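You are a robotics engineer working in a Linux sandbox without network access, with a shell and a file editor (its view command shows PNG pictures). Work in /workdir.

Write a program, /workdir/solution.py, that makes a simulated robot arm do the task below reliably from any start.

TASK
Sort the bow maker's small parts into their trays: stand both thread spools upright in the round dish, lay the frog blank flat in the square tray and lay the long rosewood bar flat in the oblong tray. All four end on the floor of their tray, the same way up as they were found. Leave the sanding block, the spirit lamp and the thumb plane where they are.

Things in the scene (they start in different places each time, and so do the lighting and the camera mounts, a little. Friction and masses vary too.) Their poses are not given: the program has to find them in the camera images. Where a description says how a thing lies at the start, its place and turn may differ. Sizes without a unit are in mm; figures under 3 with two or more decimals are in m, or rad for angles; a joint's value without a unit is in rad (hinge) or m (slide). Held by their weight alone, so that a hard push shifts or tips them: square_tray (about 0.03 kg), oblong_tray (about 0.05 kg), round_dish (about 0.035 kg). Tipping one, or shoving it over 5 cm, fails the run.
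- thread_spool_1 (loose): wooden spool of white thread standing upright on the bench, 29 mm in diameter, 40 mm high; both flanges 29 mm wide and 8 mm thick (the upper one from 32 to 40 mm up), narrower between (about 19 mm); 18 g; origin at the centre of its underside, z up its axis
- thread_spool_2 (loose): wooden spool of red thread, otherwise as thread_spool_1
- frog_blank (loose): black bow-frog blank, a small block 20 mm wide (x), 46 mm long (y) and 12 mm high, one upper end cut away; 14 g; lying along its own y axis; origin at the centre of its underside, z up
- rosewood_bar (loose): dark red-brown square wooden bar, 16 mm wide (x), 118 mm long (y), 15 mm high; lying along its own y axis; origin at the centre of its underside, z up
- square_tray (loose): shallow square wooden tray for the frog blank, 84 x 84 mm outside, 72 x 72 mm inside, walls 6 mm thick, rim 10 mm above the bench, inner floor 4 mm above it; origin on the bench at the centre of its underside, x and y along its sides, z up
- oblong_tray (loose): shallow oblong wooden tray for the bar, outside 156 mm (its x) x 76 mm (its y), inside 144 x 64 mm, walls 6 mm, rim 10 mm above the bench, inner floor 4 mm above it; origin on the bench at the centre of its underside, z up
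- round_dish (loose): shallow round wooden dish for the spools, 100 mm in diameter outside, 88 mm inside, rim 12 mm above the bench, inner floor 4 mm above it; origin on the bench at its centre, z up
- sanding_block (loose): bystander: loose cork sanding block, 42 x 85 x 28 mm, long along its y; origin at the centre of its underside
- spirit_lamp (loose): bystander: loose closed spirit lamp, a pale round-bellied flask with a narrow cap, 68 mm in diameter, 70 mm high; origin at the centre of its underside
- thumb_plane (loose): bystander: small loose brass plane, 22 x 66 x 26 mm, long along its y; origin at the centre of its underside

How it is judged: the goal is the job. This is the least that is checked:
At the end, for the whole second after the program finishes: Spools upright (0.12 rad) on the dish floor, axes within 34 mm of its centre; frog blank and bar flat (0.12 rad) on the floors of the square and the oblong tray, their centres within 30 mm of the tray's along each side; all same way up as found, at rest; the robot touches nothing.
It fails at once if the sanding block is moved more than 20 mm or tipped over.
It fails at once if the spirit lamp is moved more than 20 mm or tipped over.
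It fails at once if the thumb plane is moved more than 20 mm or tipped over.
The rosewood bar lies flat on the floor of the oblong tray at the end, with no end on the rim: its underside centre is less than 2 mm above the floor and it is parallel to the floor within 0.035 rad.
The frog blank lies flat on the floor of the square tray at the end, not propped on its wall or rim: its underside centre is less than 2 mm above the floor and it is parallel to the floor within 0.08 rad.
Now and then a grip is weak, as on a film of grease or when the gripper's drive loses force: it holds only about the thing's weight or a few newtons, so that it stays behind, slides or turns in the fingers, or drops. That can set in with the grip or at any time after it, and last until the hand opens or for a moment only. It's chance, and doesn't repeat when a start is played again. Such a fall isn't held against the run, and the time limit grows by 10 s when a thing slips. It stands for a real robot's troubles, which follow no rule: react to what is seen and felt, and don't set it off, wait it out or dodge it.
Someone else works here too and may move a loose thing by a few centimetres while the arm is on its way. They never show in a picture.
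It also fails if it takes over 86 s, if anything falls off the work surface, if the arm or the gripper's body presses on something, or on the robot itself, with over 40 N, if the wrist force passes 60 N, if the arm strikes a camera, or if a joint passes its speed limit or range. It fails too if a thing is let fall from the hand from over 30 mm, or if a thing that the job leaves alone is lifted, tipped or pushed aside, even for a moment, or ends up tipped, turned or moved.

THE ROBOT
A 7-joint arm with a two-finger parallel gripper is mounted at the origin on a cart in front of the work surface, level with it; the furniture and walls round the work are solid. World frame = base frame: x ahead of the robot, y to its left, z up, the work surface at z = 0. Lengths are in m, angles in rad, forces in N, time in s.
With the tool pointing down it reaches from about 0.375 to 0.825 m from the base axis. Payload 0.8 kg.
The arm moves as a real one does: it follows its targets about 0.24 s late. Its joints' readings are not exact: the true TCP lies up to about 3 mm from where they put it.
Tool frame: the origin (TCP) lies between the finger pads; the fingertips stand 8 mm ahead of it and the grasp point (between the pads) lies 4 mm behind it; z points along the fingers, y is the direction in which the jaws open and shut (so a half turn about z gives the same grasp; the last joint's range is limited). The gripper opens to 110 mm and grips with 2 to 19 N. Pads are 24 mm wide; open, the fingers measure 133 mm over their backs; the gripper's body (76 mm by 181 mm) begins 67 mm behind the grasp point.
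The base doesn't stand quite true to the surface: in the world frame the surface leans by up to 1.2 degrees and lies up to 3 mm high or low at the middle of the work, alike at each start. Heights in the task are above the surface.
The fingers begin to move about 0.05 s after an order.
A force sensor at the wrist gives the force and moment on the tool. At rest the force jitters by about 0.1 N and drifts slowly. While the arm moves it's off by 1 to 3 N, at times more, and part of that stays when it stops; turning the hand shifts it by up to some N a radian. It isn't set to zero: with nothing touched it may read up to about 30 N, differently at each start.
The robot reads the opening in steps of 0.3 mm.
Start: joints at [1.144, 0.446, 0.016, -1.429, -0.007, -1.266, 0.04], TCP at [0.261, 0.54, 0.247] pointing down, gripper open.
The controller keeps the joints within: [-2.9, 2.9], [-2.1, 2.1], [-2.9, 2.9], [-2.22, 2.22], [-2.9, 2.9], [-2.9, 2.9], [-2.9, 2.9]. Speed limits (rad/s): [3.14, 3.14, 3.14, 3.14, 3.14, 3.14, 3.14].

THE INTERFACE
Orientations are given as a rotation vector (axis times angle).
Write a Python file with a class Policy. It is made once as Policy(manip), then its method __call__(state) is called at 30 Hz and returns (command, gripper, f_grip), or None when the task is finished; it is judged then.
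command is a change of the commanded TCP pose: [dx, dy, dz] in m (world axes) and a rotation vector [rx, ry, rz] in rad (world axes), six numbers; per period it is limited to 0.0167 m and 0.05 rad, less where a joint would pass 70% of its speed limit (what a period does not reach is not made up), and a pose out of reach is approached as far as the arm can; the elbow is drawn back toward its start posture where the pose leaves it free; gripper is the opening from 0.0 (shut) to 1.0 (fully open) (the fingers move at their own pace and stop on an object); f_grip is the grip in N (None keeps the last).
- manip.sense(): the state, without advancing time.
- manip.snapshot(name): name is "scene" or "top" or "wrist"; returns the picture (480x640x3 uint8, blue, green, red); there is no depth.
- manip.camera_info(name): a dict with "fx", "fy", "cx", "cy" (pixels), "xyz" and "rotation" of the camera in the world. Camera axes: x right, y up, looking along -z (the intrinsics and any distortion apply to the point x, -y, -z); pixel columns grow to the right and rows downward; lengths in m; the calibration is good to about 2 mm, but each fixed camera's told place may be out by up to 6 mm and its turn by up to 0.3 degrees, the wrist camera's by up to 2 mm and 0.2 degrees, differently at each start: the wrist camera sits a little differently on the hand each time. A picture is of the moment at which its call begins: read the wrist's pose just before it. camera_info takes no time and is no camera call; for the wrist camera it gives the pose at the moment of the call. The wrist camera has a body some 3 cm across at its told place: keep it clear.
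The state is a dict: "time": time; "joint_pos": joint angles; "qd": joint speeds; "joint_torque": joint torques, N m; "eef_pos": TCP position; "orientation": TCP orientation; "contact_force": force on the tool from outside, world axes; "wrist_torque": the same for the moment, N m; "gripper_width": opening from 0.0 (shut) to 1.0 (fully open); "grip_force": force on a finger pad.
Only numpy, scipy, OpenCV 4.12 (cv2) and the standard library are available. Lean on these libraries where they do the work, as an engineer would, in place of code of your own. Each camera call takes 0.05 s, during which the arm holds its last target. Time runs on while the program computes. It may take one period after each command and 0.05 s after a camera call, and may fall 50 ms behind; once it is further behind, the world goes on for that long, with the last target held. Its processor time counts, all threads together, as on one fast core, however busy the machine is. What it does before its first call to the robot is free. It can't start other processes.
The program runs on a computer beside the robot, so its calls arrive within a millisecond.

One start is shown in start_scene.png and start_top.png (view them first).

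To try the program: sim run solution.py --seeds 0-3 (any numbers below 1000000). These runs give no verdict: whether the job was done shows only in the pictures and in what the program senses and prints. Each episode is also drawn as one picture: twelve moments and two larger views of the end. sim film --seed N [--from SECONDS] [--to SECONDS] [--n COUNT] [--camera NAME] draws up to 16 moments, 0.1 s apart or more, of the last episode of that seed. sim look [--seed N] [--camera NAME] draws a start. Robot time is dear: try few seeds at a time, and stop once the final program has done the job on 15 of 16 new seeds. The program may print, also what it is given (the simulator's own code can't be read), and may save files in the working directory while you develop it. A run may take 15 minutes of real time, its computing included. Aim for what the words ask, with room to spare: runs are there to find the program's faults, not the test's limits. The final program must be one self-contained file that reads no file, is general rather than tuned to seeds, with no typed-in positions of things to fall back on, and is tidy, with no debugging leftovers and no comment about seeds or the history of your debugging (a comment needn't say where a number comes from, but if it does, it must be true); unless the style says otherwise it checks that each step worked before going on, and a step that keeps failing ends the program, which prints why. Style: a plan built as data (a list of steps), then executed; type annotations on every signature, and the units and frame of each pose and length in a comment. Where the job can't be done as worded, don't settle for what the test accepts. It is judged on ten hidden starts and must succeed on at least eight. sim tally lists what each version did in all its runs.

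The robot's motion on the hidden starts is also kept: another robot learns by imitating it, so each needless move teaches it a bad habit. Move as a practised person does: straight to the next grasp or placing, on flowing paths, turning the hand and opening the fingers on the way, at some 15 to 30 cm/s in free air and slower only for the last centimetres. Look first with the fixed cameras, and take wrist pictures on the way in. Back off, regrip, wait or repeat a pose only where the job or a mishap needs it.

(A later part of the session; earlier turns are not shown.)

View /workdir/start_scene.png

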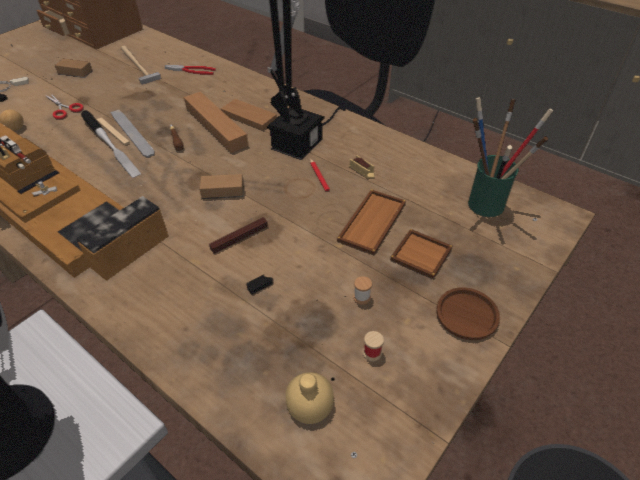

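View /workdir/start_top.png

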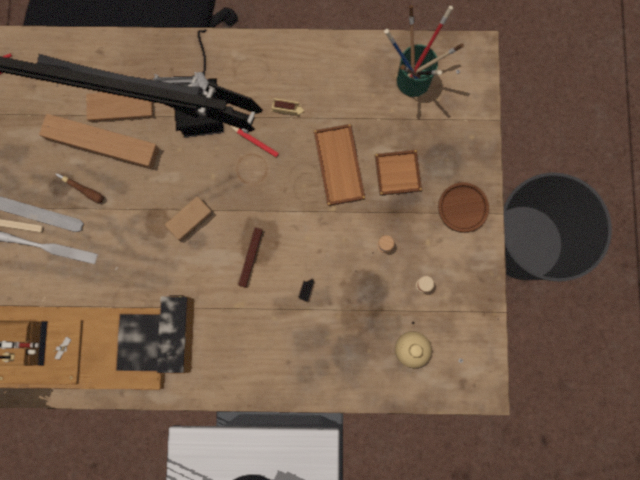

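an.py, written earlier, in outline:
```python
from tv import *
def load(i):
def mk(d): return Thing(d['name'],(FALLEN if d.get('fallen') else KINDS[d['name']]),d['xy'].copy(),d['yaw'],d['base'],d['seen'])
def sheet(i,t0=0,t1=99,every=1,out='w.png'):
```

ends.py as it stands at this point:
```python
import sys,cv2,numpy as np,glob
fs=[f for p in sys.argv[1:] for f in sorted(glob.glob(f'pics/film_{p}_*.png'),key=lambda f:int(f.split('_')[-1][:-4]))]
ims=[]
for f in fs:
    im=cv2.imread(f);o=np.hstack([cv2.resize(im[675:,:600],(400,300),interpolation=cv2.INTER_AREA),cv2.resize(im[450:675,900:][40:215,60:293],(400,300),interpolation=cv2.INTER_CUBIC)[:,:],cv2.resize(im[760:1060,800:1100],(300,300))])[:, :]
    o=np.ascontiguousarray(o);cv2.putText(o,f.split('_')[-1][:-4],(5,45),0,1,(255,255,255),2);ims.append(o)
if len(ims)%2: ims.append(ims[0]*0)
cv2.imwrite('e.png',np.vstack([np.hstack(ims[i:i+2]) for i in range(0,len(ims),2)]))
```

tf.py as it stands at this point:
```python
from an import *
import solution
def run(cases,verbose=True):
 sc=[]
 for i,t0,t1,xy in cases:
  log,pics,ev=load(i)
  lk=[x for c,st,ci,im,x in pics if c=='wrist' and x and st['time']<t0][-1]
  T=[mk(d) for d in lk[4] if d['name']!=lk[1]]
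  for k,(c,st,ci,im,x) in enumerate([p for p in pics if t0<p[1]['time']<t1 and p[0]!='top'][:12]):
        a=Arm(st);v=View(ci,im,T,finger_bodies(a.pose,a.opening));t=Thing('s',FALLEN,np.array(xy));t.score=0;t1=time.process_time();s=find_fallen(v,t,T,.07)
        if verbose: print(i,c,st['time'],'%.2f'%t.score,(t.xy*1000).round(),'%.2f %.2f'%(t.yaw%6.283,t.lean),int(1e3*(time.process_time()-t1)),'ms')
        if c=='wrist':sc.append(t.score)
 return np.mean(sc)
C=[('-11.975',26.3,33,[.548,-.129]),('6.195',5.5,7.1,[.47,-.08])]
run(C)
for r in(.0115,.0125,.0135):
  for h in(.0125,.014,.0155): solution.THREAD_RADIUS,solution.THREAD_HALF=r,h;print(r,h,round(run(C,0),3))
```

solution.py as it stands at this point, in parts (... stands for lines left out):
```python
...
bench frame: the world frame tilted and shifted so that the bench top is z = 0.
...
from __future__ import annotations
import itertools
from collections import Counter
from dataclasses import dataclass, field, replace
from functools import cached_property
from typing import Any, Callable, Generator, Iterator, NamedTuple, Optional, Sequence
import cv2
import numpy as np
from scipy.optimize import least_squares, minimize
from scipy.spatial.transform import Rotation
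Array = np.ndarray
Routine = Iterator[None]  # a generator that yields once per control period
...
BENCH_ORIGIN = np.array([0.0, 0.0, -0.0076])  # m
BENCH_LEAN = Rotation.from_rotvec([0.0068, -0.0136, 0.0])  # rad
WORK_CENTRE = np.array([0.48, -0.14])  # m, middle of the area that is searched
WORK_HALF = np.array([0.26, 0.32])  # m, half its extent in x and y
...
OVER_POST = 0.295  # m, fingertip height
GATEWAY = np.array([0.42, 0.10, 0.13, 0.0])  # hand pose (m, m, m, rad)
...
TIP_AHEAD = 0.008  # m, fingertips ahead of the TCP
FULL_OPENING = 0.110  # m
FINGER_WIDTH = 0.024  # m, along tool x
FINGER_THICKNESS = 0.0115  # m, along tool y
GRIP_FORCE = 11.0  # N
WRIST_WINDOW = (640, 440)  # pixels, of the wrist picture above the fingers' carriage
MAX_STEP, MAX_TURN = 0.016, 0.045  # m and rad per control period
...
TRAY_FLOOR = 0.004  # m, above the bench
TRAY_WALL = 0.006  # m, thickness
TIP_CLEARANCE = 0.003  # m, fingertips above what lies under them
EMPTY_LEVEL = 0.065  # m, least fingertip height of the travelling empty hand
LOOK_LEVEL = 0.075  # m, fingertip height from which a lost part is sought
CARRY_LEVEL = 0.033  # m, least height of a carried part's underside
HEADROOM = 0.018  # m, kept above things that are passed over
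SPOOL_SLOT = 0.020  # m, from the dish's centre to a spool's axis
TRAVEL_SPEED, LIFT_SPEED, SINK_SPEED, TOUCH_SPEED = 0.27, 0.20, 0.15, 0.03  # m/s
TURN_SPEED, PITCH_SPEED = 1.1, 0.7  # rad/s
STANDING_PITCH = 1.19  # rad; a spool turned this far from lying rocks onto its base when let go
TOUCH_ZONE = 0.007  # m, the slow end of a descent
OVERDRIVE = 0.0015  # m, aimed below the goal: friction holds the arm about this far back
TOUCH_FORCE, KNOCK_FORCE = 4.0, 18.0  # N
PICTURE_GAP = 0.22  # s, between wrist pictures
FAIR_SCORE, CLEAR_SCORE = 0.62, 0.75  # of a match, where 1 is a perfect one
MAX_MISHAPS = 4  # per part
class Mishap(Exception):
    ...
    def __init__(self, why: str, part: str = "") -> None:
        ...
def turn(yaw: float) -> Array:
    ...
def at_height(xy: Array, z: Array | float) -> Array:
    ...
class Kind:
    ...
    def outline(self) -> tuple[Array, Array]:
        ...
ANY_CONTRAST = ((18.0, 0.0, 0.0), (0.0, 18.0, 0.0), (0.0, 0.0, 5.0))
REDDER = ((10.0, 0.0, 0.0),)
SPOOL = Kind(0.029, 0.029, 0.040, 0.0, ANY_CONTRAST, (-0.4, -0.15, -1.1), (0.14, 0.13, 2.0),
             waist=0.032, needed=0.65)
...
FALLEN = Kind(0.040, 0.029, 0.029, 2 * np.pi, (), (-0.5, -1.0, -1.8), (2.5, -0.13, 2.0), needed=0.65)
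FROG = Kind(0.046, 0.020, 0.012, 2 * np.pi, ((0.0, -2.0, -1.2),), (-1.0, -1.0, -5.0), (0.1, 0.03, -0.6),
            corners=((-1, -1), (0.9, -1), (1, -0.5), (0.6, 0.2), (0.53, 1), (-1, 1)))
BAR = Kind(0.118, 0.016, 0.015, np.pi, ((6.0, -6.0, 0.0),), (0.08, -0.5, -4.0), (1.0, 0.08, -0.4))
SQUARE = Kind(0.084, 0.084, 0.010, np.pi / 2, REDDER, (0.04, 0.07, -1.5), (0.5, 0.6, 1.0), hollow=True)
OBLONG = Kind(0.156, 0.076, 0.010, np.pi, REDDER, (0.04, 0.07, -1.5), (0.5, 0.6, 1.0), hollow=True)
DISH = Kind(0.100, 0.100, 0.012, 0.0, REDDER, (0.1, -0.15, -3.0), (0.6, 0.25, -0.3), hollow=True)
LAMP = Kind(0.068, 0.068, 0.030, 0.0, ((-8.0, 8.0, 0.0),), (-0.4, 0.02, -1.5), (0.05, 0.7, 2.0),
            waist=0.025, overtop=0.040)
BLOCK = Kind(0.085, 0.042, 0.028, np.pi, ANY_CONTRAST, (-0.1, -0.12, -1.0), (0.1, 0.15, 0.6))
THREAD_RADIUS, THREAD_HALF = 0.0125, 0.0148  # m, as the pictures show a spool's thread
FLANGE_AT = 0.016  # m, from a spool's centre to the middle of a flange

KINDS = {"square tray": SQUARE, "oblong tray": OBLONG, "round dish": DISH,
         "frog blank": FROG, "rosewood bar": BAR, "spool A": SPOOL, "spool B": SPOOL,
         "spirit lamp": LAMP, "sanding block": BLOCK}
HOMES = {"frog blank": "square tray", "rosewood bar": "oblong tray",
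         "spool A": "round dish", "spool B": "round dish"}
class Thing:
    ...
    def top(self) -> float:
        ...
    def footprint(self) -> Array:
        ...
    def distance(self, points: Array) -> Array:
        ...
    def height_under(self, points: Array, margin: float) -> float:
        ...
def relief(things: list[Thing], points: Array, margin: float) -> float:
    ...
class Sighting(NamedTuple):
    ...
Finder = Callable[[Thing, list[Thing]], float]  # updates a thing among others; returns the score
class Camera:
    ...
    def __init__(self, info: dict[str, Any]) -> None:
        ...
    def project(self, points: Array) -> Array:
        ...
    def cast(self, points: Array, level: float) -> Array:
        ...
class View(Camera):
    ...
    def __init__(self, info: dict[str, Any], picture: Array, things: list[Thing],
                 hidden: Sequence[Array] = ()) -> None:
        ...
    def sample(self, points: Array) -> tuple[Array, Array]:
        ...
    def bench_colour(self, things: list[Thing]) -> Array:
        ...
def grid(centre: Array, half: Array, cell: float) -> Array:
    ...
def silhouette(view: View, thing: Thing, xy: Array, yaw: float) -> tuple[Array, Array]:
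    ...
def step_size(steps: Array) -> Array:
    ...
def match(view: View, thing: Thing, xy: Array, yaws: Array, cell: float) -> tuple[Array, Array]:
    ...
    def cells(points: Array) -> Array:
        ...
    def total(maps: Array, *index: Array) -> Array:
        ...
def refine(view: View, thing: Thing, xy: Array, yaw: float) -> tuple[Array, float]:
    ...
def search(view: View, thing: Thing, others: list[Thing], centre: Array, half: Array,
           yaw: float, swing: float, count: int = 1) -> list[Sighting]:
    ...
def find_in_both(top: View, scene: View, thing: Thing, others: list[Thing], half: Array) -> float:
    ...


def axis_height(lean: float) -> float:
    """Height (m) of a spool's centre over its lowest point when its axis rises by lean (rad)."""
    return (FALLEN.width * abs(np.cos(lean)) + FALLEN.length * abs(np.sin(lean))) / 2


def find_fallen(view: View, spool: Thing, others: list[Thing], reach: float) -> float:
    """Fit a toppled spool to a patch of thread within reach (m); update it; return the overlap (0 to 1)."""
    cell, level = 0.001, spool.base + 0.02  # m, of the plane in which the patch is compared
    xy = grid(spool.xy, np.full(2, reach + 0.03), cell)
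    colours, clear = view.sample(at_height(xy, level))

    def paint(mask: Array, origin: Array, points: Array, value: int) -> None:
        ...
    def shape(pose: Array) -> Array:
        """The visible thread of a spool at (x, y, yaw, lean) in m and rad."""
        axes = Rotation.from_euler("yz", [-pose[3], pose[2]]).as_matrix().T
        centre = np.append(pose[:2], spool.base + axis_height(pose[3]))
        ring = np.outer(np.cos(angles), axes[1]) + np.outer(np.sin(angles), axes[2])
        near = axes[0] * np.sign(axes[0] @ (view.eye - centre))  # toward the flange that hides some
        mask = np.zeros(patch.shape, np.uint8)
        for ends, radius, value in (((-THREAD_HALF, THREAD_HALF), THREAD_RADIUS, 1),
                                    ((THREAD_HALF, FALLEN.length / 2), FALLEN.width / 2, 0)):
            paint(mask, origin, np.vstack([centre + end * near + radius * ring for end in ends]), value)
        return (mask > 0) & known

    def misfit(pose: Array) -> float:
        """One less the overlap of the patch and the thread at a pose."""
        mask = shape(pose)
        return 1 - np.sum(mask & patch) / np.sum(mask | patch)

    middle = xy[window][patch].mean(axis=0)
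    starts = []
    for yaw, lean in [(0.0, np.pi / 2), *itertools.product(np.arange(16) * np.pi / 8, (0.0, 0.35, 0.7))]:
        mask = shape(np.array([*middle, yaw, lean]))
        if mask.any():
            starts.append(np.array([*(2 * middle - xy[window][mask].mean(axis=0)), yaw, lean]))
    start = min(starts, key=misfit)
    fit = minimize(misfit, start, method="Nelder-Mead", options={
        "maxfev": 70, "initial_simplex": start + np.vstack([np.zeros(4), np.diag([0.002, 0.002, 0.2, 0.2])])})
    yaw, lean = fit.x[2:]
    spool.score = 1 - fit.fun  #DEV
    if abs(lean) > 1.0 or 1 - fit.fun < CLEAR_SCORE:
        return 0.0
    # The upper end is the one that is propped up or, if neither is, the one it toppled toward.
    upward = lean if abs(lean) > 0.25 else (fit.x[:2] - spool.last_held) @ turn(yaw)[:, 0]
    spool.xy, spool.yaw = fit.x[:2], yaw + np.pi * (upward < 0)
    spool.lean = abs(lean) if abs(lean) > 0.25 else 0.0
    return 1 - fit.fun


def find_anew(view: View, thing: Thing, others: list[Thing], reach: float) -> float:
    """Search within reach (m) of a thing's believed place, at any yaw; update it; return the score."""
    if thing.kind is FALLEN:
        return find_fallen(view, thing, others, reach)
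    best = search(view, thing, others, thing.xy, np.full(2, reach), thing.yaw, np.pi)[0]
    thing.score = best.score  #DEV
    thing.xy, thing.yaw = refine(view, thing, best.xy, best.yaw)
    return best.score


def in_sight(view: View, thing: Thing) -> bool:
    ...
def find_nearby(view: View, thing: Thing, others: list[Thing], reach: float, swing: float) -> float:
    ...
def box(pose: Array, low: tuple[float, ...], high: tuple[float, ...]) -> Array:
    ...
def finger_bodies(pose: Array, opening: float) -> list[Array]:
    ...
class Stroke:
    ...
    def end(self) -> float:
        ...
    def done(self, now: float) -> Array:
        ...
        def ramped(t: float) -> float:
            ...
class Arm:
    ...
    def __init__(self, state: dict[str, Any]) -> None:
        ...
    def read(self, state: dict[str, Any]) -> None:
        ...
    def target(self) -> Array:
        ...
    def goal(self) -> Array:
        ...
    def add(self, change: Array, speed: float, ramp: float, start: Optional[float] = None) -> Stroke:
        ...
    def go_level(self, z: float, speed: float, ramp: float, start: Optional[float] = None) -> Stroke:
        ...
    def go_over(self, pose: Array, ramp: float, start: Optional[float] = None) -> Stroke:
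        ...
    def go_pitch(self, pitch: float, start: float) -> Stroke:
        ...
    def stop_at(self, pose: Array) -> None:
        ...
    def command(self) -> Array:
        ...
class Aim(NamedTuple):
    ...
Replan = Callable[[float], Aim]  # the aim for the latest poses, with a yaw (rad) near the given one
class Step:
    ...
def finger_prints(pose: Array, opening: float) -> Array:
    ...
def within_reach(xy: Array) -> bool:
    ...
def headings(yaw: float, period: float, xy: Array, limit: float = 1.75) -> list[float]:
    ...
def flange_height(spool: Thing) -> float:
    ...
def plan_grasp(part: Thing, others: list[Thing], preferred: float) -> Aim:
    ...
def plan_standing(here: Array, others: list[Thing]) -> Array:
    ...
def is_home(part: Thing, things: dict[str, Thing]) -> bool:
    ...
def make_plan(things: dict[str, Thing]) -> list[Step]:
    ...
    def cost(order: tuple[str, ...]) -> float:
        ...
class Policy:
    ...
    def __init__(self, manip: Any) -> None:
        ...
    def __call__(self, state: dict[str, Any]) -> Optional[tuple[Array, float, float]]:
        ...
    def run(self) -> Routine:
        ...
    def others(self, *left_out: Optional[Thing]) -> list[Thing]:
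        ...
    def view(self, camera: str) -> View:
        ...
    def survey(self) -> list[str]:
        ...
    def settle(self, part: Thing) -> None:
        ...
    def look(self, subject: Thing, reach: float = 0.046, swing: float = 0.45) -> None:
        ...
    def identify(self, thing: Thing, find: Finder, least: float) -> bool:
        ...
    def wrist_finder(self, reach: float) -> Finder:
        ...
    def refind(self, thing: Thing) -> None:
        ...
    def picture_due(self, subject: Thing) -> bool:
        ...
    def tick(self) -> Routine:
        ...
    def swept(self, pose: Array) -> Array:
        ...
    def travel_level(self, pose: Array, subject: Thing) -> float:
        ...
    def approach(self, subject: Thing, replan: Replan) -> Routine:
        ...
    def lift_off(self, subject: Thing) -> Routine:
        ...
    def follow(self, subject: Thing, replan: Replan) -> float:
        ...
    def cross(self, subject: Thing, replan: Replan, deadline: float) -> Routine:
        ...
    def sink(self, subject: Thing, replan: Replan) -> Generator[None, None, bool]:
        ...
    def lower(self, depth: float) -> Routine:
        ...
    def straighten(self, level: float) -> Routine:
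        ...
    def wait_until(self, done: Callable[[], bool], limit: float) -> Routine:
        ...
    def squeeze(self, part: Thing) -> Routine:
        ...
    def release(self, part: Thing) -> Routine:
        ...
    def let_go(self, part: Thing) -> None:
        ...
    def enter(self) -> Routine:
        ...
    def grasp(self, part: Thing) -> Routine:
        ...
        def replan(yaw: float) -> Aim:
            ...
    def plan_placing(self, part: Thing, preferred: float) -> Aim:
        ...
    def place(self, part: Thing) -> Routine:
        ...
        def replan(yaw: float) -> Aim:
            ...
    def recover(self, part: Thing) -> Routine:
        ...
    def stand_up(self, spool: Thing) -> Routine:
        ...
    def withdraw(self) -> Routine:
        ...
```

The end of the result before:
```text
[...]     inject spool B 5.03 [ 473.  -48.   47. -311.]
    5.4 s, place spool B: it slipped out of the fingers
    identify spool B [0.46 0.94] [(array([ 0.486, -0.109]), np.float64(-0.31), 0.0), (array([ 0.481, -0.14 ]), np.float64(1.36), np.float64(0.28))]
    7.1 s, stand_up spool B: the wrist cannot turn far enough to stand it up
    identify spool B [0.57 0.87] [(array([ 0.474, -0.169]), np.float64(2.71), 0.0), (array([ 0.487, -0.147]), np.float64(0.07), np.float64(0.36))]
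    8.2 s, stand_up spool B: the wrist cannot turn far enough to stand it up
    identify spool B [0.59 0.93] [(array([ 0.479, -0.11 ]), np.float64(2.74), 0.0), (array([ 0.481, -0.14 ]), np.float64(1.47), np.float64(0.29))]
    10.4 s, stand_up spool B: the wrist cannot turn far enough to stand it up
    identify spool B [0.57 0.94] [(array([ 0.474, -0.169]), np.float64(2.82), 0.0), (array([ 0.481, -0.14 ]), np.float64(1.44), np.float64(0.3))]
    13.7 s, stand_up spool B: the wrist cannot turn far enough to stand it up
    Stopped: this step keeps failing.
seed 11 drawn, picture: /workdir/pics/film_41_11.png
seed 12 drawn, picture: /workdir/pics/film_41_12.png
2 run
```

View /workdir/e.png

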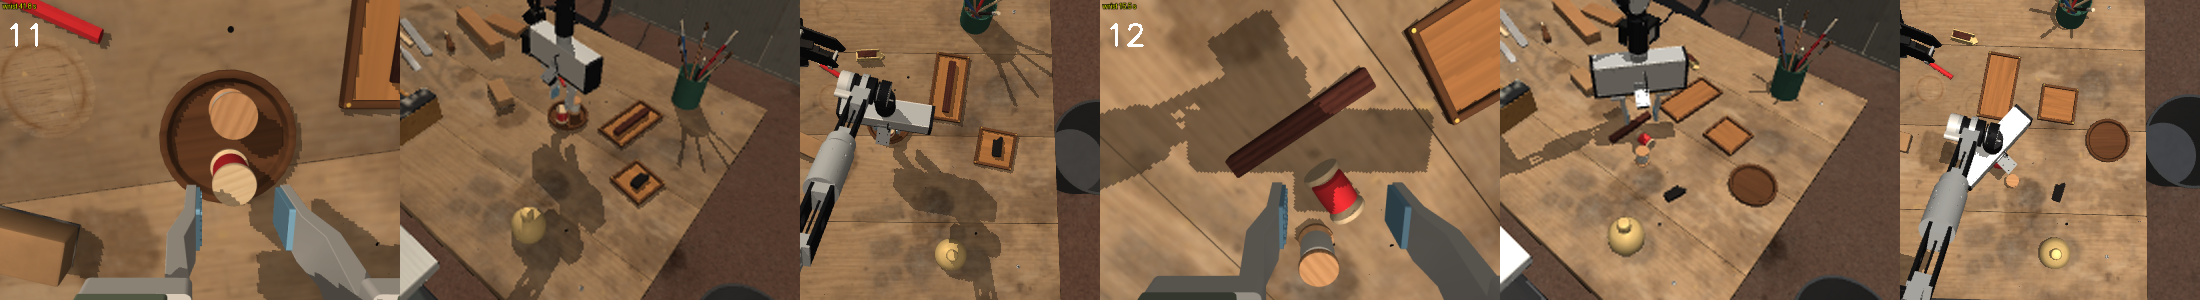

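```bash
cd /workdir; python3 - <<'E'
s=open('solution.py').read()
def rep(a,b):
    global s
    assert s.count(a)==1,(s.count(a),a)
    s=s.replace(a,b)
def cut(a,b,new):
    global s
    i=s.index(a);j=s.index(b,i) if b else len(s);s=s[:i]+new+s[j:]
rep("        return (mask > 0) & known\n","        return mask > 0\n")
rep("        mask = shape(pose)\n        return 1 - np.sum(mask & patch) / np.sum(mask | patch)","        mask = shape(pose)\n        return 1 - np.sum(mask & patch) / (np.sum(mask & known | patch) + 0.5 * np.sum(mask & ~known))")
cut("    start = min(starts, key=misfit)","    return 1 - fit.fun",'''    start = min(starts, key=misfit)
    crosswise = min((pose for pose in starts if abs(np.sin(pose[2] - start[2])) > 0.7), key=misfit)
    steps = np.vstack([np.zeros(4), np.diag([0.002, 0.002, 0.2, 0.2])])
    fit = min((minimize(misfit, pose, method="Nelder-Mead", options={"maxfev": 60, "initial_simplex": pose + steps})
               for pose in (start, crosswise)), key=lambda result: result.fun)
    centre, yaw, lean = fit.x[:2], fit.x[2] + np.pi * (fit.x[3] < 0), abs(fit.x[3])
    spool.score = 1 - fit.fun; spool.raw = lean  #DEV
    if lean > 1.0 or 1 - fit.fun < 0.85:
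        return 0.0
    # The upper end is the one that is propped on something or, if neither is, the one it toppled toward.
    forward = turn(yaw)[:, 0]
    if lean < 0.2 or relief(others, centre + np.outer([0.005, 0.015], forward), 0.004) < 2 * TRAY_FLOOR:
        yaw, lean = yaw + np.pi * ((centre - spool.last_held) @ forward < 0), 0.0
    spool.xy, spool.yaw, spool.lean = centre, yaw, lean
''')
open('solution.py','w').write(s)
s=open('tf.py').read()
s=s[:s.index("C=[(")].replace("[:12]","[:26]").replace("t.score=0;","t.score=0;t.raw=0;").replace("t.lean)","t.raw)").replace("if c=='wrist' and x and st['time']<t0","if c=='wrist' and x and st['time']<t0")+"run([('6.195',5.5,14,[.48,-.13]),('-11.975',26,28,[.55,-.14])])"
open('tf.py','w').write(s)
E
OMP_NUM_THREADS=1 python3 tf.py; sim film --seed 11 --from 27.5 --to 35 --n 16
```

View /workdir/pics/part_4_11.png

```text
6.195 wrist 6.4667 0.93 [ 481. -139.] 4.55 0.30 61 ms
6.195 wrist 6.5167 0.94 [ 482. -140.] 4.50 0.26 50 ms
6.195 wrist 6.7667 0.92 [ 481. -139.] 4.55 0.31 58 ms
6.195 wrist 7.0167 0.94 [ 482. -140.] 4.53 0.25 55 ms
6.195 wrist 8.0667 0.94 [ 481. -140.] 4.61 0.31 50 ms
6.195 wrist 8.1167 0.94 [ 480. -140.] 4.63 0.29 53 ms
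6.195 wrist 8.1667 0.92 [ 482. -140.] 4.56 0.32 67 ms
6.195 wrist 8.35 0.94 [ 481. -140.] 4.57 0.27 55 ms
6.195 wrist 8.6 0.94 [ 481. -141.] 4.63 0.27 51 ms
6.195 wrist 8.85 0.94 [ 480. -141.] 4.63 0.25 61 ms
6.195 wrist 9.1 0.93 [ 481. -140.] 4.66 0.27 50 ms
6.195 wrist 9.35 0.93 [ 481. -141.] 4.62 0.23 59 ms
6.195 wrist 9.6 0.93 [ 481. -140.] 4.62 0.24 51 ms
6.195 wrist 9.85 0.94 [ 480. -140.] 4.64 0.24 58 ms
6.195 wrist 10.1 0.94 [ 481. -140.] 4.62 0.24 49 ms
6.195 wrist 10.35 0.94 [ 481. -140.] 4.59 0.25 60 ms
6.195 wrist 10.6 0.94 [ 481. -139.] 4.61 0.34 49 ms
6.195 wrist 10.65 0.94 [ 482. -140.] 4.56 0.32 63 ms
6.195 wrist 10.9 0.94 [ 481. -140.] 4.55 0.35 48 ms
6.195 wrist 11.15 0.94 [ 481. -140.] 4.57 0.36 61 ms
6.195 wrist 11.4 0.93 [ 481. -140.] 4.53 0.32 61 ms
6.195 wrist 11.65 0.94 [ 482. -140.] 4.52 0.37 57 ms
6.195 wrist 11.9 0.91 [ 482. -140.] 4.47 0.43 58 ms
6.195 wrist 12.15 0.90 [ 486. -147.] 6.17 0.10 75 ms
6.195 wrist 12.4 0.90 [ 483. -140.] 1.26 0.43 50 ms
6.195 wrist 12.65 0.91 [ 482. -140.] 4.46 0.47 47 ms
-11.975 wrist 26.625 0.95 [ 560. -150.] 0.44 0.57 50 ms
-11.975 wrist 26.675 0.91 [ 560. -150.] 0.49 0.65 50 ms
-11.975 wrist 26.925 0.94 [ 560. -150.] 0.36 0.61 50 ms
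-11.975 wrist 27.175 0.92 [ 562. -149.] 0.45 0.64 49 ms
-11.975 wrist 27.425 0.93 [ 563. -149.] 0.49 0.57 53 ms
-11.975 wrist 27.675 0.95 [ 562. -151.] 0.50 0.46 92 ms
-11.975 wrist 27.925 0.94 [ 563. -151.] 0.53 0.44 61 ms
picture: /workdir/pics/part_4_11.png
```

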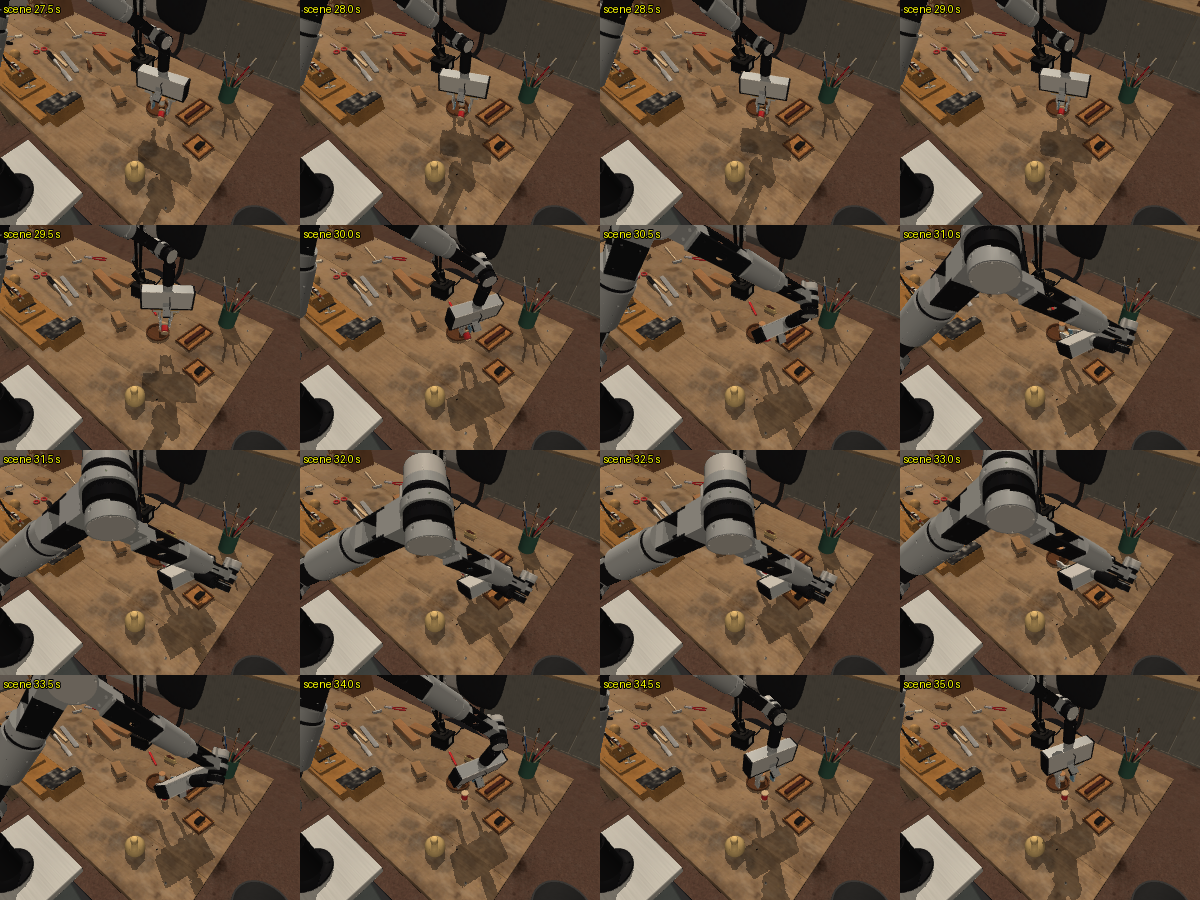

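```bash
cd /workdir; python3 - <<'E'
from an import *
ims=[]
for i,ts,xy in(('6.195',(6.52,8.12,9.1,10.35,11.4,12.65),[.481,-.14]),('-11.975',(26.62,27.9),[.56,-.15])):
  log,pics,ev=load(i)
  for t in ts:
    c,st,ci,im,x=min([p for p in pics if p[0]=='wrist'],key=lambda p:abs(p[1]['time']-t))
    v=Camera(ci);P=at_height(grid(np.array(xy),np.full(2,.035),.00015),.0145)[::-1,::-1]
    o=cv2.remap(im,v.project(P).astype(np.float32),None,cv2.INTER_CUBIC);o=cv2.convertScaleAbs(o,alpha=1.4)
    d=(v.eye[:2]-xy)*1500;cv2.line(o,(233,233),(int(233-d[1]),int(233-d[0])),(0,255,0),1);ims.append(o)
cv2.imwrite('w.png',np.vstack([np.hstack(ims[:4]),np.hstack(ims[4:])]))
E
```

View /workdir/w.png

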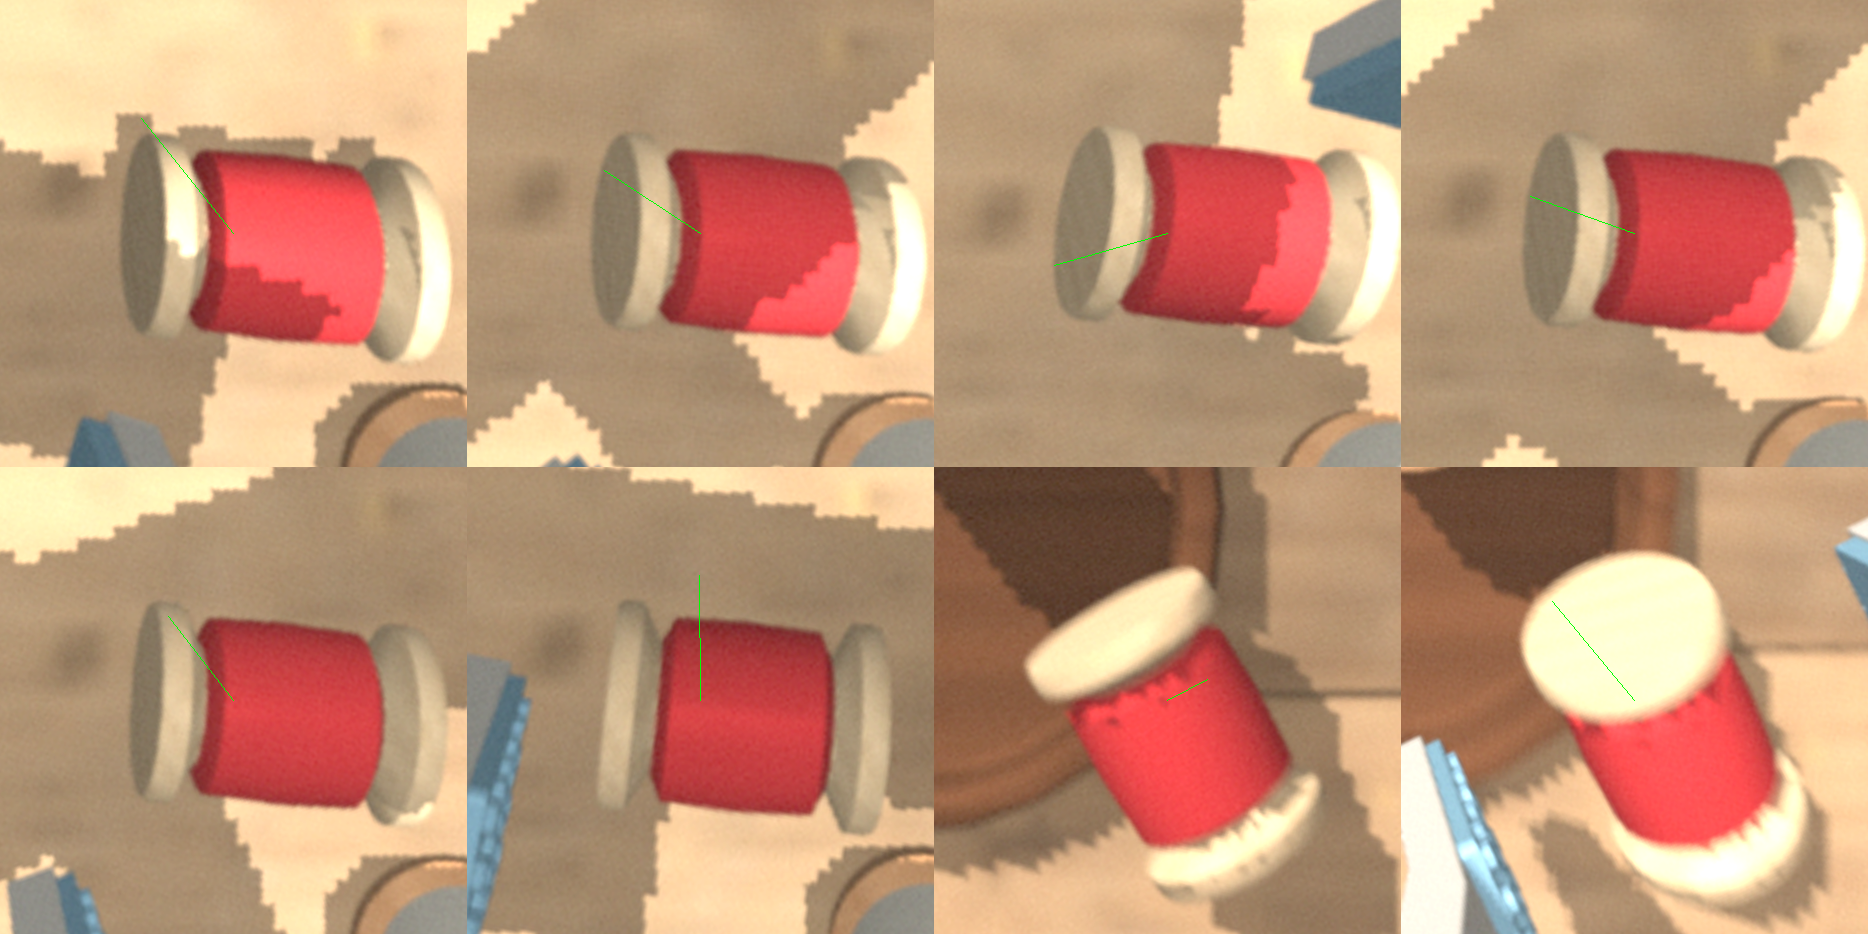

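```bash
cd /workdir; python3 - <<'E'
s=open('solution.py').read()
def cut(a,b,new):
    global s
    i=s.index(a);j=s.index(b,i) if b else len(s);s=s[:i]+new+s[j:]
cut("THREAD_RADIUS, THREAD_HALF","FLANGE_AT =",'''# A spool's profile as the pictures show it: (distance along the axis from its centre, radius) in m.
THREAD = ((-0.0125, 0.011), (-0.0105, 0.0128), (0.0105, 0.0128), (0.0125, 0.011))
FLANGE = ((0.0125, 0.0105), (0.016, 0.0145), (0.020, 0.0145))
''')
cut("def find_fallen(","def find_anew(",'''def paint(mask: Array, origin: Array, shown: Array, value: int) -> None:
    """Fill the convex hull of xy points (m) on a mask of millimetre cells that starts at origin (m)."""
    cv2.fillConvexPoly(mask, cv2.convexHull(np.int32((shown - origin)[:, ::-1] * 16000)), value, shift=4)


def thread_patch(view: View, spool: Thing, others: list[Thing], reach: float,
                 level: float) -> Optional[tuple[Array, Array, Array]]:
    """The largest patch of thread within reach (m) of a spool, cast onto a plane level (m) high.

    Returns a millimetre grid of xy points (m) round it, and masks of the patch and of what is in sight.
    """
    xy = grid(spool.xy, np.full(2, reach + 0.03), 0.001)
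    colours, clear = view.sample(at_height(xy, level))
    clear = clear.astype(np.uint8)
    for other in others:
        if other.kind in (SPOOL, FALLEN, FROG):
            body = np.vstack([at_height(other.footprint(), z) for z in (0.0, other.top)])
            paint(clear, xy[0, 0], view.cast(body, level), 0)
    thread = cv2.morphologyEx(cv2.inRange(colours, FALLEN.darkest, FALLEN.lightest) & clear,
                              cv2.MORPH_OPEN, np.ones((5, 5)))
    _, labels, stats, centroids = cv2.connectedComponentsWithStats(thread)
    areas = np.where(stats[:, cv2.CC_STAT_AREA] < 1300, stats[:, cv2.CC_STAT_AREA], 0)  # mm^2
    label = int(np.argmax(areas))
    if areas[label] < 200:
        return None
    row, column = np.clip(np.int32(centroids[label, ::-1]) - 30, 0, len(xy) - 61)
    window = np.s_[row:row + 61, column:column + 61]
    return xy[window], labels[window] == label, clear[window] > 0


def find_fallen(view: View, spool: Thing, others: list[Thing], reach: float) -> float:
    """Fit a toppled spool to a patch of thread within reach (m); update it.

    Returns the overlap (0 to 1), or 0 if it is not found. A pose here is (x, y, yaw, lean) in m and rad.
    """
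    level = spool.base + 0.02  # m
    found = thread_patch(view, spool, others, reach, level)
    if found is None:
        return 0.0
    xy, patch, known = found

    def frame(pose: Array) -> tuple[Array, Array]:
        """The spool's centre (m) and its axes as rows, the first along it."""
        return (np.append(pose[:2], spool.base + axis_height(pose[3])),
                Rotation.from_euler("yz", [-pose[3], pose[2]]).as_matrix().T)

    def shape(pose: Array) -> Array:
        """Mask of the thread, less what the nearer flange hides."""
        centre, axes = frame(pose)
        ring = SPOOL.outline[1][::2] @ axes[1:]
        near = axes[0] * np.sign(axes[0] @ (view.eye - centre))
        mask = np.zeros(patch.shape, np.uint8)
        for profile, value in ((THREAD, 1), (FLANGE, 0)):
            body = np.vstack([centre + along * near + radius * ring for along, radius in profile])
            paint(mask, xy[0, 0], view.cast(body, level), value)
        return mask > 0

    def misfit(pose: Array) -> float:
        """One less the overlap of the patch and the thread; thread out of sight counts half."""
        mask = shape(pose)
        return 1 - np.sum(mask & patch) / (np.sum(mask & known | patch) + 0.5 * np.sum(mask & ~known))

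    def flanges(pose: Array) -> float:
        """How much (up to 0.1) the hue on the flanges differs from the hue beyond them."""
        centre, axes = frame(pose)
        on, beyond = (view.sample(centre + np.array([[(end * along, across, up) for across in (-0.005, 0, 0.005)]
                                                     for end in (-1, 1)]) @ axes)[0][..., :2]
                      for along, up in ((0.018, 0.013), (0.029, 0.0)))
        return float(np.minimum(np.linalg.norm(np.median(on - beyond, axis=1), axis=-1), 0.1).mean())

    middle, starts = xy[patch].mean(axis=0), []
    for yaw, lean in [(0.0, np.pi / 2), *itertools.product(np.arange(16) * np.pi / 8, (0.0, 0.5))]:
        shown = xy[shape(np.array([*middle, yaw, lean]))]
        if len(shown):
            starts.append(np.array([*(2 * middle - shown.mean(axis=0)), yaw, lean]))
    starts.sort(key=misfit)
    crosswise = [pose for pose in starts if abs(np.sin(pose[2] - starts[0][2])) > 0.7]
    simplex = np.vstack([np.zeros(4), np.diag([0.002, 0.002, 0.2, 0.2])])
    fits = [minimize(misfit, pose, method="Nelder-Mead", options={"maxfev": 60, "initial_simplex": pose + simplex})
            for pose in starts[:1] + crosswise[:1]]
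    fit = min(fits, key=lambda result: result.fun - flanges(result.x))
    centre, yaw, lean = fit.x[:2], fit.x[2] + np.pi * (fit.x[3] < 0), abs(fit.x[3])
    spool.score = 1 - fit.fun; spool.raw = lean; spool.dbg = [(round(1 - f.fun, 2), round(flanges(f.x), 2)) for f in fits]  #DEV
    if lean > 1.0 or fit.fun > 0.16:
        return 0.0
    # The upper end is the one propped on something or, if neither is, the one it toppled toward.
    forward = turn(yaw)[:, 0]
    if lean < 0.2 or relief(others, centre + np.outer([0.005, 0.015], forward), 0.004) < 2 * TRAY_FLOOR:
        yaw, lean = yaw + np.pi * ((centre - spool.last_held) @ forward < 0), 0.0
    spool.xy, spool.yaw, spool.lean = centre, yaw, lean
    return 1 - fit.fun


''')
open('solution.py','w').write(s)
E
sed -i "s/'ms')/'ms',getattr(t,'dbg',0))/" tf.py; OMP_NUM_THREADS=1 python3 tf.py | sed 's/np.float64//g'
```

```text
6.195 wrist 6.4667 0.94 [ 480. -145.] 4.62 0.02 43 ms [((0.94), 0.07), ((0.89), 0.01)]
6.195 wrist 6.5167 0.93 [ 480. -145.] 4.64 0.01 45 ms [((0.93), 0.07), ((0.88), 0.01)]
6.195 wrist 6.7667 0.93 [ 479. -145.] 4.61 0.01 40 ms [((0.93), 0.09), ((0.89), 0.01)]
6.195 wrist 7.0167 0.94 [ 480. -145.] 4.65 0.00 41 ms [((0.94), 0.07), ((0.89), 0.01)]
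6.195 wrist 8.0667 0.94 [ 480. -146.] 4.63 0.01 41 ms [((0.9), 0.02), ((0.94), 0.08)]
6.195 wrist 8.1167 0.93 [ 480. -146.] 4.70 0.04 41 ms [((0.93), 0.07), ((0.9), 0.02)]
6.195 wrist 8.1667 0.93 [ 480. -146.] 4.61 0.02 41 ms [((0.93), 0.07), ((0.89), 0.01)]
6.195 wrist 8.35 0.94 [ 480. -146.] 4.59 0.01 41 ms [((0.94), 0.07), ((0.9), 0.01)]
6.195 wrist 8.6 0.94 [ 480. -146.] 4.64 0.02 44 ms [((0.94), 0.08), ((0.9), 0.01)]
6.195 wrist 8.85 0.93 [ 481. -146.] 4.62 0.02 49 ms [((0.93), 0.08), ((0.88), 0.01)]
6.195 wrist 9.1 0.93 [ 481. -146.] 4.64 0.02 42 ms [((0.93), 0.08), ((0.88), 0.01)]
6.195 wrist 9.35 0.93 [ 481. -146.] 4.67 0.00 44 ms [((0.93), 0.06), ((0.88), 0.01)]
6.195 wrist 9.6 0.93 [ 481. -146.] 4.60 0.00 41 ms [((0.93), 0.06), ((0.88), 0.01)]
6.195 wrist 9.85 0.93 [ 481. -146.] 4.62 0.01 44 ms [((0.93), 0.07), ((0.88), 0.01)]
6.195 wrist 10.1 0.93 [ 481. -146.] 4.62 0.01 44 ms [((0.93), 0.06), ((0.9), 0.01)]
6.195 wrist 10.35 0.94 [ 480. -146.] 4.61 0.02 44 ms [((0.94), 0.06), ((0.89), 0.02)]
6.195 wrist 10.6 0.93 [ 479. -146.] 4.62 0.00 48 ms [((0.93), 0.06), ((0.91), 0.01)]
6.195 wrist 10.65 0.93 [ 480. -146.] 4.63 0.03 53 ms [((0.93), 0.06), ((0.9), 0.01)]
6.195 wrist 10.9 0.95 [ 479. -146.] 4.62 0.00 49 ms [((0.95), 0.06), ((0.92), 0.01)]
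6.195 wrist 11.15 0.94 [ 480. -146.] 4.60 0.03 47 ms [((0.94), 0.06), ((0.91), 0.01)]
6.195 wrist 11.4 0.93 [ 479. -146.] 4.71 0.00 47 ms [((0.93), 0.06), ((0.91), 0.01)]
6.195 wrist 11.65 0.94 [ 480. -146.] 4.61 0.02 42 ms [((0.94), 0.06), ((0.89), 0.01)]
6.195 wrist 11.9 0.93 [ 480. -146.] 4.62 0.01 43 ms [((0.93), 0.05), ((0.91), 0.01)]
6.195 wrist 12.15 0.93 [ 480. -146.] 4.65 0.01 42 ms [((0.93), 0.06), ((0.92), 0.0)]
6.195 wrist 12.4 0.93 [ 480. -146.] 4.64 0.00 41 ms [((0.93), 0.06), ((0.91), 0.01)]
6.195 wrist 12.65 0.93 [ 480. -145.] 4.61 0.02 42 ms [((0.93), 0.06), ((0.91), 0.01)]
-11.975 wrist 26.625 0.94 [ 554. -152.] 0.54 0.00 45 ms [((0.94), 0.08), ((0.9), 0.02)]
-11.975 wrist 26.675 0.94 [ 555. -152.] 0.50 0.07 45 ms [((0.94), 0.08), ((0.92), 0.02)]
-11.975 wrist 26.925 0.93 [ 558. -151.] 0.48 0.42 45 ms [((0.93), 0.05), ((0.93), 0.01)]
-11.975 wrist 27.175 0.93 [ 555. -151.] 0.53 0.01 45 ms [((0.93), 0.08), ((0.89), 0.01)]
-11.975 wrist 27.425 0.91 [ 561. -151.] 0.42 0.47 46 ms [((0.91), 0.06), ((0.78), 0.01)]
-11.975 wrist 27.675 0.93 [ 560. -152.] 0.48 0.41 46 ms [((0.93), 0.05), ((0.71), 0.01)]
-11.975 wrist 27.925 0.91 [ 561. -151.] 0.50 0.43 45 ms [((0.91), 0.06), ((0.65), 0.05)]
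```

```bash
cd /workdir; mv d/run_* d/old/; python3 mk.py; sim run inj.py --seeds 12-15 | sed 's/np.float64//g' | tee out.txt; python3 ends.py $(grep -o "film_[0-9]*" out.txt | head -1 | cut -c6-)
```

View /workdir/e.png

```text
seed 12: ran (15.24 s, 1.12 s of it while the program computed)
  peaks (forces smoothed over 0.04 s; joint_speed as a share of its limit): {'wrist_N': 1.82, 'joint_speed': 0.28}
  printed:
    id 6.195
    survey 0.94 [0.97, 0.9, 0.97, 0.92, 0.78, 0.99, 0.96, 0.98, 0.94]
    inject spool B 5.44 [ 473.  -48.   47. -311.]
    5.8 s, place spool B: it slipped out of the fingers
    identify spool B [0.52 0.94] [(array([ 0.486, -0.109]), (-0.31), 0.0), (array([ 0.475, -0.144]), (4.6), 0.0)]
    9.1 s, stand_up spool B: there is no room for the fingers beside it
    identify spool B [0.42 0.92] [(array([ 0.483, -0.124]), (4.61), 0.0), (array([ 0.475, -0.144]), (4.57), 0.0)]
    10.6 s, stand_up spool B: there is no room for the fingers beside it
    identify spool B [0.45 0.93] [(array([ 0.467, -0.123]), (4.62), 0.0), (array([ 0.475, -0.145]), (4.65), 0.0)]
    12.1 s, stand_up spool B: there is no room for the fingers beside it
    identify spool B [0.43 0.93] [(array([ 0.465, -0.124]), (4.59), 0.0), (array([ 0.476, -0.144]), (4.58), 0.0)]
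    13.7 s, stand_up spool B: there is no room for the fingers beside it
    Stopped: this step keeps failing.
seed 13: ran (63.89 s, 2.14 s of it while the program computed)
  peaks (forces smoothed over 0.04 s; joint_speed as a share of its limit): {'wrist_N': 20.55, 'joint_speed': 0.51}; upsets: ['thread_spool_1 was moved 32 mm at 3.3 s']
  printed:
    id -3.792
    survey 0.86 [0.97, 0.99, 1.0, 0.8, 0.9, 0.99, 0.96, 0.95, 0.96]
    inject frog blank 5.61 [472. -51.  64. 106.]
    6.1 s, place frog blank: it slipped out of the fingers
    identify frog blank [0.88] [(array([ 0.492, -0.098]), (0.06), 0.0)]
    14.0 s, grasp spool A: the spool A is not where it was
    identify spool A [0.54 0.  ] [(array([ 0.41 , -0.154]), (-0.0), 0.0), (array([ 0.415, -0.177]), (0.0), 0.0)]
    identify spool A [0.99 0.  ] [(array([ 0.39 , -0.206]), (0.0), 0.0), (array([ 0.415, -0.177]), (0.0), 0.0)]
    inject spool A 17.18 [ 488. -270.   56. -423.]
    17.6 s, place spool A: it slipped out of the fingers
    identify spool A [0.5  0.95] [(array([ 0.501, -0.255]), (-0.42), 0.0), (array([ 0.508, -0.33 ]), (3.92), 0.0)]
    inject rosewood bar 40.26 [ 575. -122.   66. -117.]
    40.7 s, place rosewood bar: it slipped out of the fingers
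    identify rosewood bar [0.89] [(array([ 0.593, -0.11 ]), (-0.32), 0.0)]
    inject spool B 44.31 [ 489. -171.   46. -353.]
    44.7 s, place spool B: it slipped out of the fingers
    identify spool B [0.67 0.94] [(array([ 0.495, -0.164]), (-0.26), 0.0), (array([ 0.518, -0.164]), (1.35), 0.0)]
    61.2 s: all four parts are in their trays.
seed 14: ran (50.28 s, 1.86 s of it while the program computed)
  peaks (forces smoothed over 0.04 s; joint_speed as a share of its limit): {'wrist_N': 6.76, 'joint_speed': 0.34}
  printed:
    id 9.889
    survey 1.05 [0.9, 0.94, 0.91, 0.77, 0.72, 0.97, 0.89, 0.92, 0.94]
    inject rosewood bar 5.93 [ 513. -104.   62.  -77.]
    6.3 s, place rosewood bar: it slipped out of the fingers
    identify rosewood bar [0.82] [(array([ 0.557, -0.142]), (0.12), 0.0)]
    inject frog blank 15.72 [ 600. -130.   63.   76.]
    16.1 s, place frog blank: it slipped out of the fingers
    identify frog blank [0.72] [(array([ 0.65, -0.11]), (0.18), 0.0)]
    identify frog blank [0.77] [(array([ 0.649, -0.11 ]), (0.19), 0.0)]
    inject spool B 20.82 [ 527. -242.   55. -185.]
    21.2 s, place spool B: it slipped out of the fingers
    identify spool B [0.52 0.91] [(array([ 0.467, -0.256]), (-0.19), 0.0), (array([ 0.527, -0.25 ]), (1.94), 0.0)]
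    26.7 s, stand_up spool B: the spool B is not where it was
    identify spool B [0.53 0.92] [(array([ 0.537, -0.273]), (1.96), 0.0), (array([ 0.528, -0.25 ]), (1.98), 0.0)]
    inject spool A 45.48 [ 528. -347.   36. -110.]
    47.7 s, place spool A: the round dish is not where it was
    identify round dish [0.] [(array([ 0.549, -0.352]), (-0.0), 0.0)]
    identify round dish [0.33] [(array([ 0.556, -0.345]), -0.0, 0.0)]
    47.8 s, recover spool A: no camera shows the round dish
    identify round dish [0.] [(array([ 0.549, -0.352]), (-0.0), 0.0)]
    identify round dish [0.33] [(array([ 0.556, -0.363]), -0.0, 0.0)]
    47.9 s, recover spool A: no camera shows the round dish
    identify round dish [0.] [(array([ 0.549, -0.352]), (-0.0), 0.0)]
    identify round dish [0.33] [(array([ 0.556, -0.363]), -0.0, 0.0)]
    48.0 s, recover spool A: no camera shows the round dish
    identify round dish [0.] [(array([ 0.549, -0.352]), (-0.0), 0.0)]
    identify round dish [0.33] [(array([ 0.556, -0.345]), -0.0, 0.0)]
    48.1 s, recover spool A: no camera shows the round dish
    Stopped: this step keeps failing.
seed 15: ran (63.18 s, 1.49 s of it while the program computed)
  peaks (forces smoothed over 0.04 s; joint_speed as a share of its limit): {'wrist_N': 26.22, 'joint_speed': 0.54}
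  printed:
    id -3.547
    survey 0.93 [0.99, 0.97, 0.95, 0.79, 0.88, 0.95, 0.85, 0.97, 0.92]
    inject spool A 6.17 [ 672. -102.   54.  -85.]
    6.6 s, place spool A: it is not seen on the floor of its tray
    identify spool A [0.46 0.94] [(array([ 0.699, -0.167]), (-0.09), 0.0), (array([ 0.701, -0.117]), (4.6), 0.0)]
    inject spool B 27.02 [ 589. -105.   55.  265.]
    27.5 s, place spool B: it slipped out of the fingers
    identify spool B [0.5  0.93] [(array([ 0.583, -0.11 ]), (0.35), 0.0), (array([ 0.581, -0.113]), (3.46), 0.0)]
    29.1 s, stand_up spool B: the wrist cannot turn far enough to stand it up
    identify spool B [0.47 0.95] [(array([ 0.614, -0.116]), (3.39), 0.0), (array([ 0.585, -0.112]), (3.46), 0.0)]
    inject rosewood bar 49.23 [ 665. -232.   39.  -74.]
    49.6 s, place rosewood bar: the hand knocked against something
    identify oblong tray [0.75] [(array([ 0.669, -0.231]), (-0.09), 0.0)]
    identify oblong tray [0.77] [(array([ 0.672, -0.234]), (-0.06), 0.0)]
    50.5 s, place rosewood bar: it slipped out of the fingers
    identify rosewood bar [0.97] [(array([ 0.671, -0.225]), (-0.02), 0.0)]
    inject frog blank 54.49 [ 493. -304.   39.  358.]
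    54.9 s, place frog blank: it slipped out of the fingers
    identify frog blank [0.75] [(array([ 0.516, -0.357]), (3.26), 0.0)]
    identify frog blank [0.75] [(array([ 0.517, -0.357]), (3.25), 0.0)]
    61.2 s: all four parts are in their trays.
seed 12 drawn, picture: /workdir/pics/film_45_12.png
seed 13 drawn, picture: /workdir/pics/film_45_13.png
seed 14 drawn, picture: /workdir/pics/film_45_14.png
seed 15 drawn, picture: /workdir/pics/film_45_15.png
4 run
```

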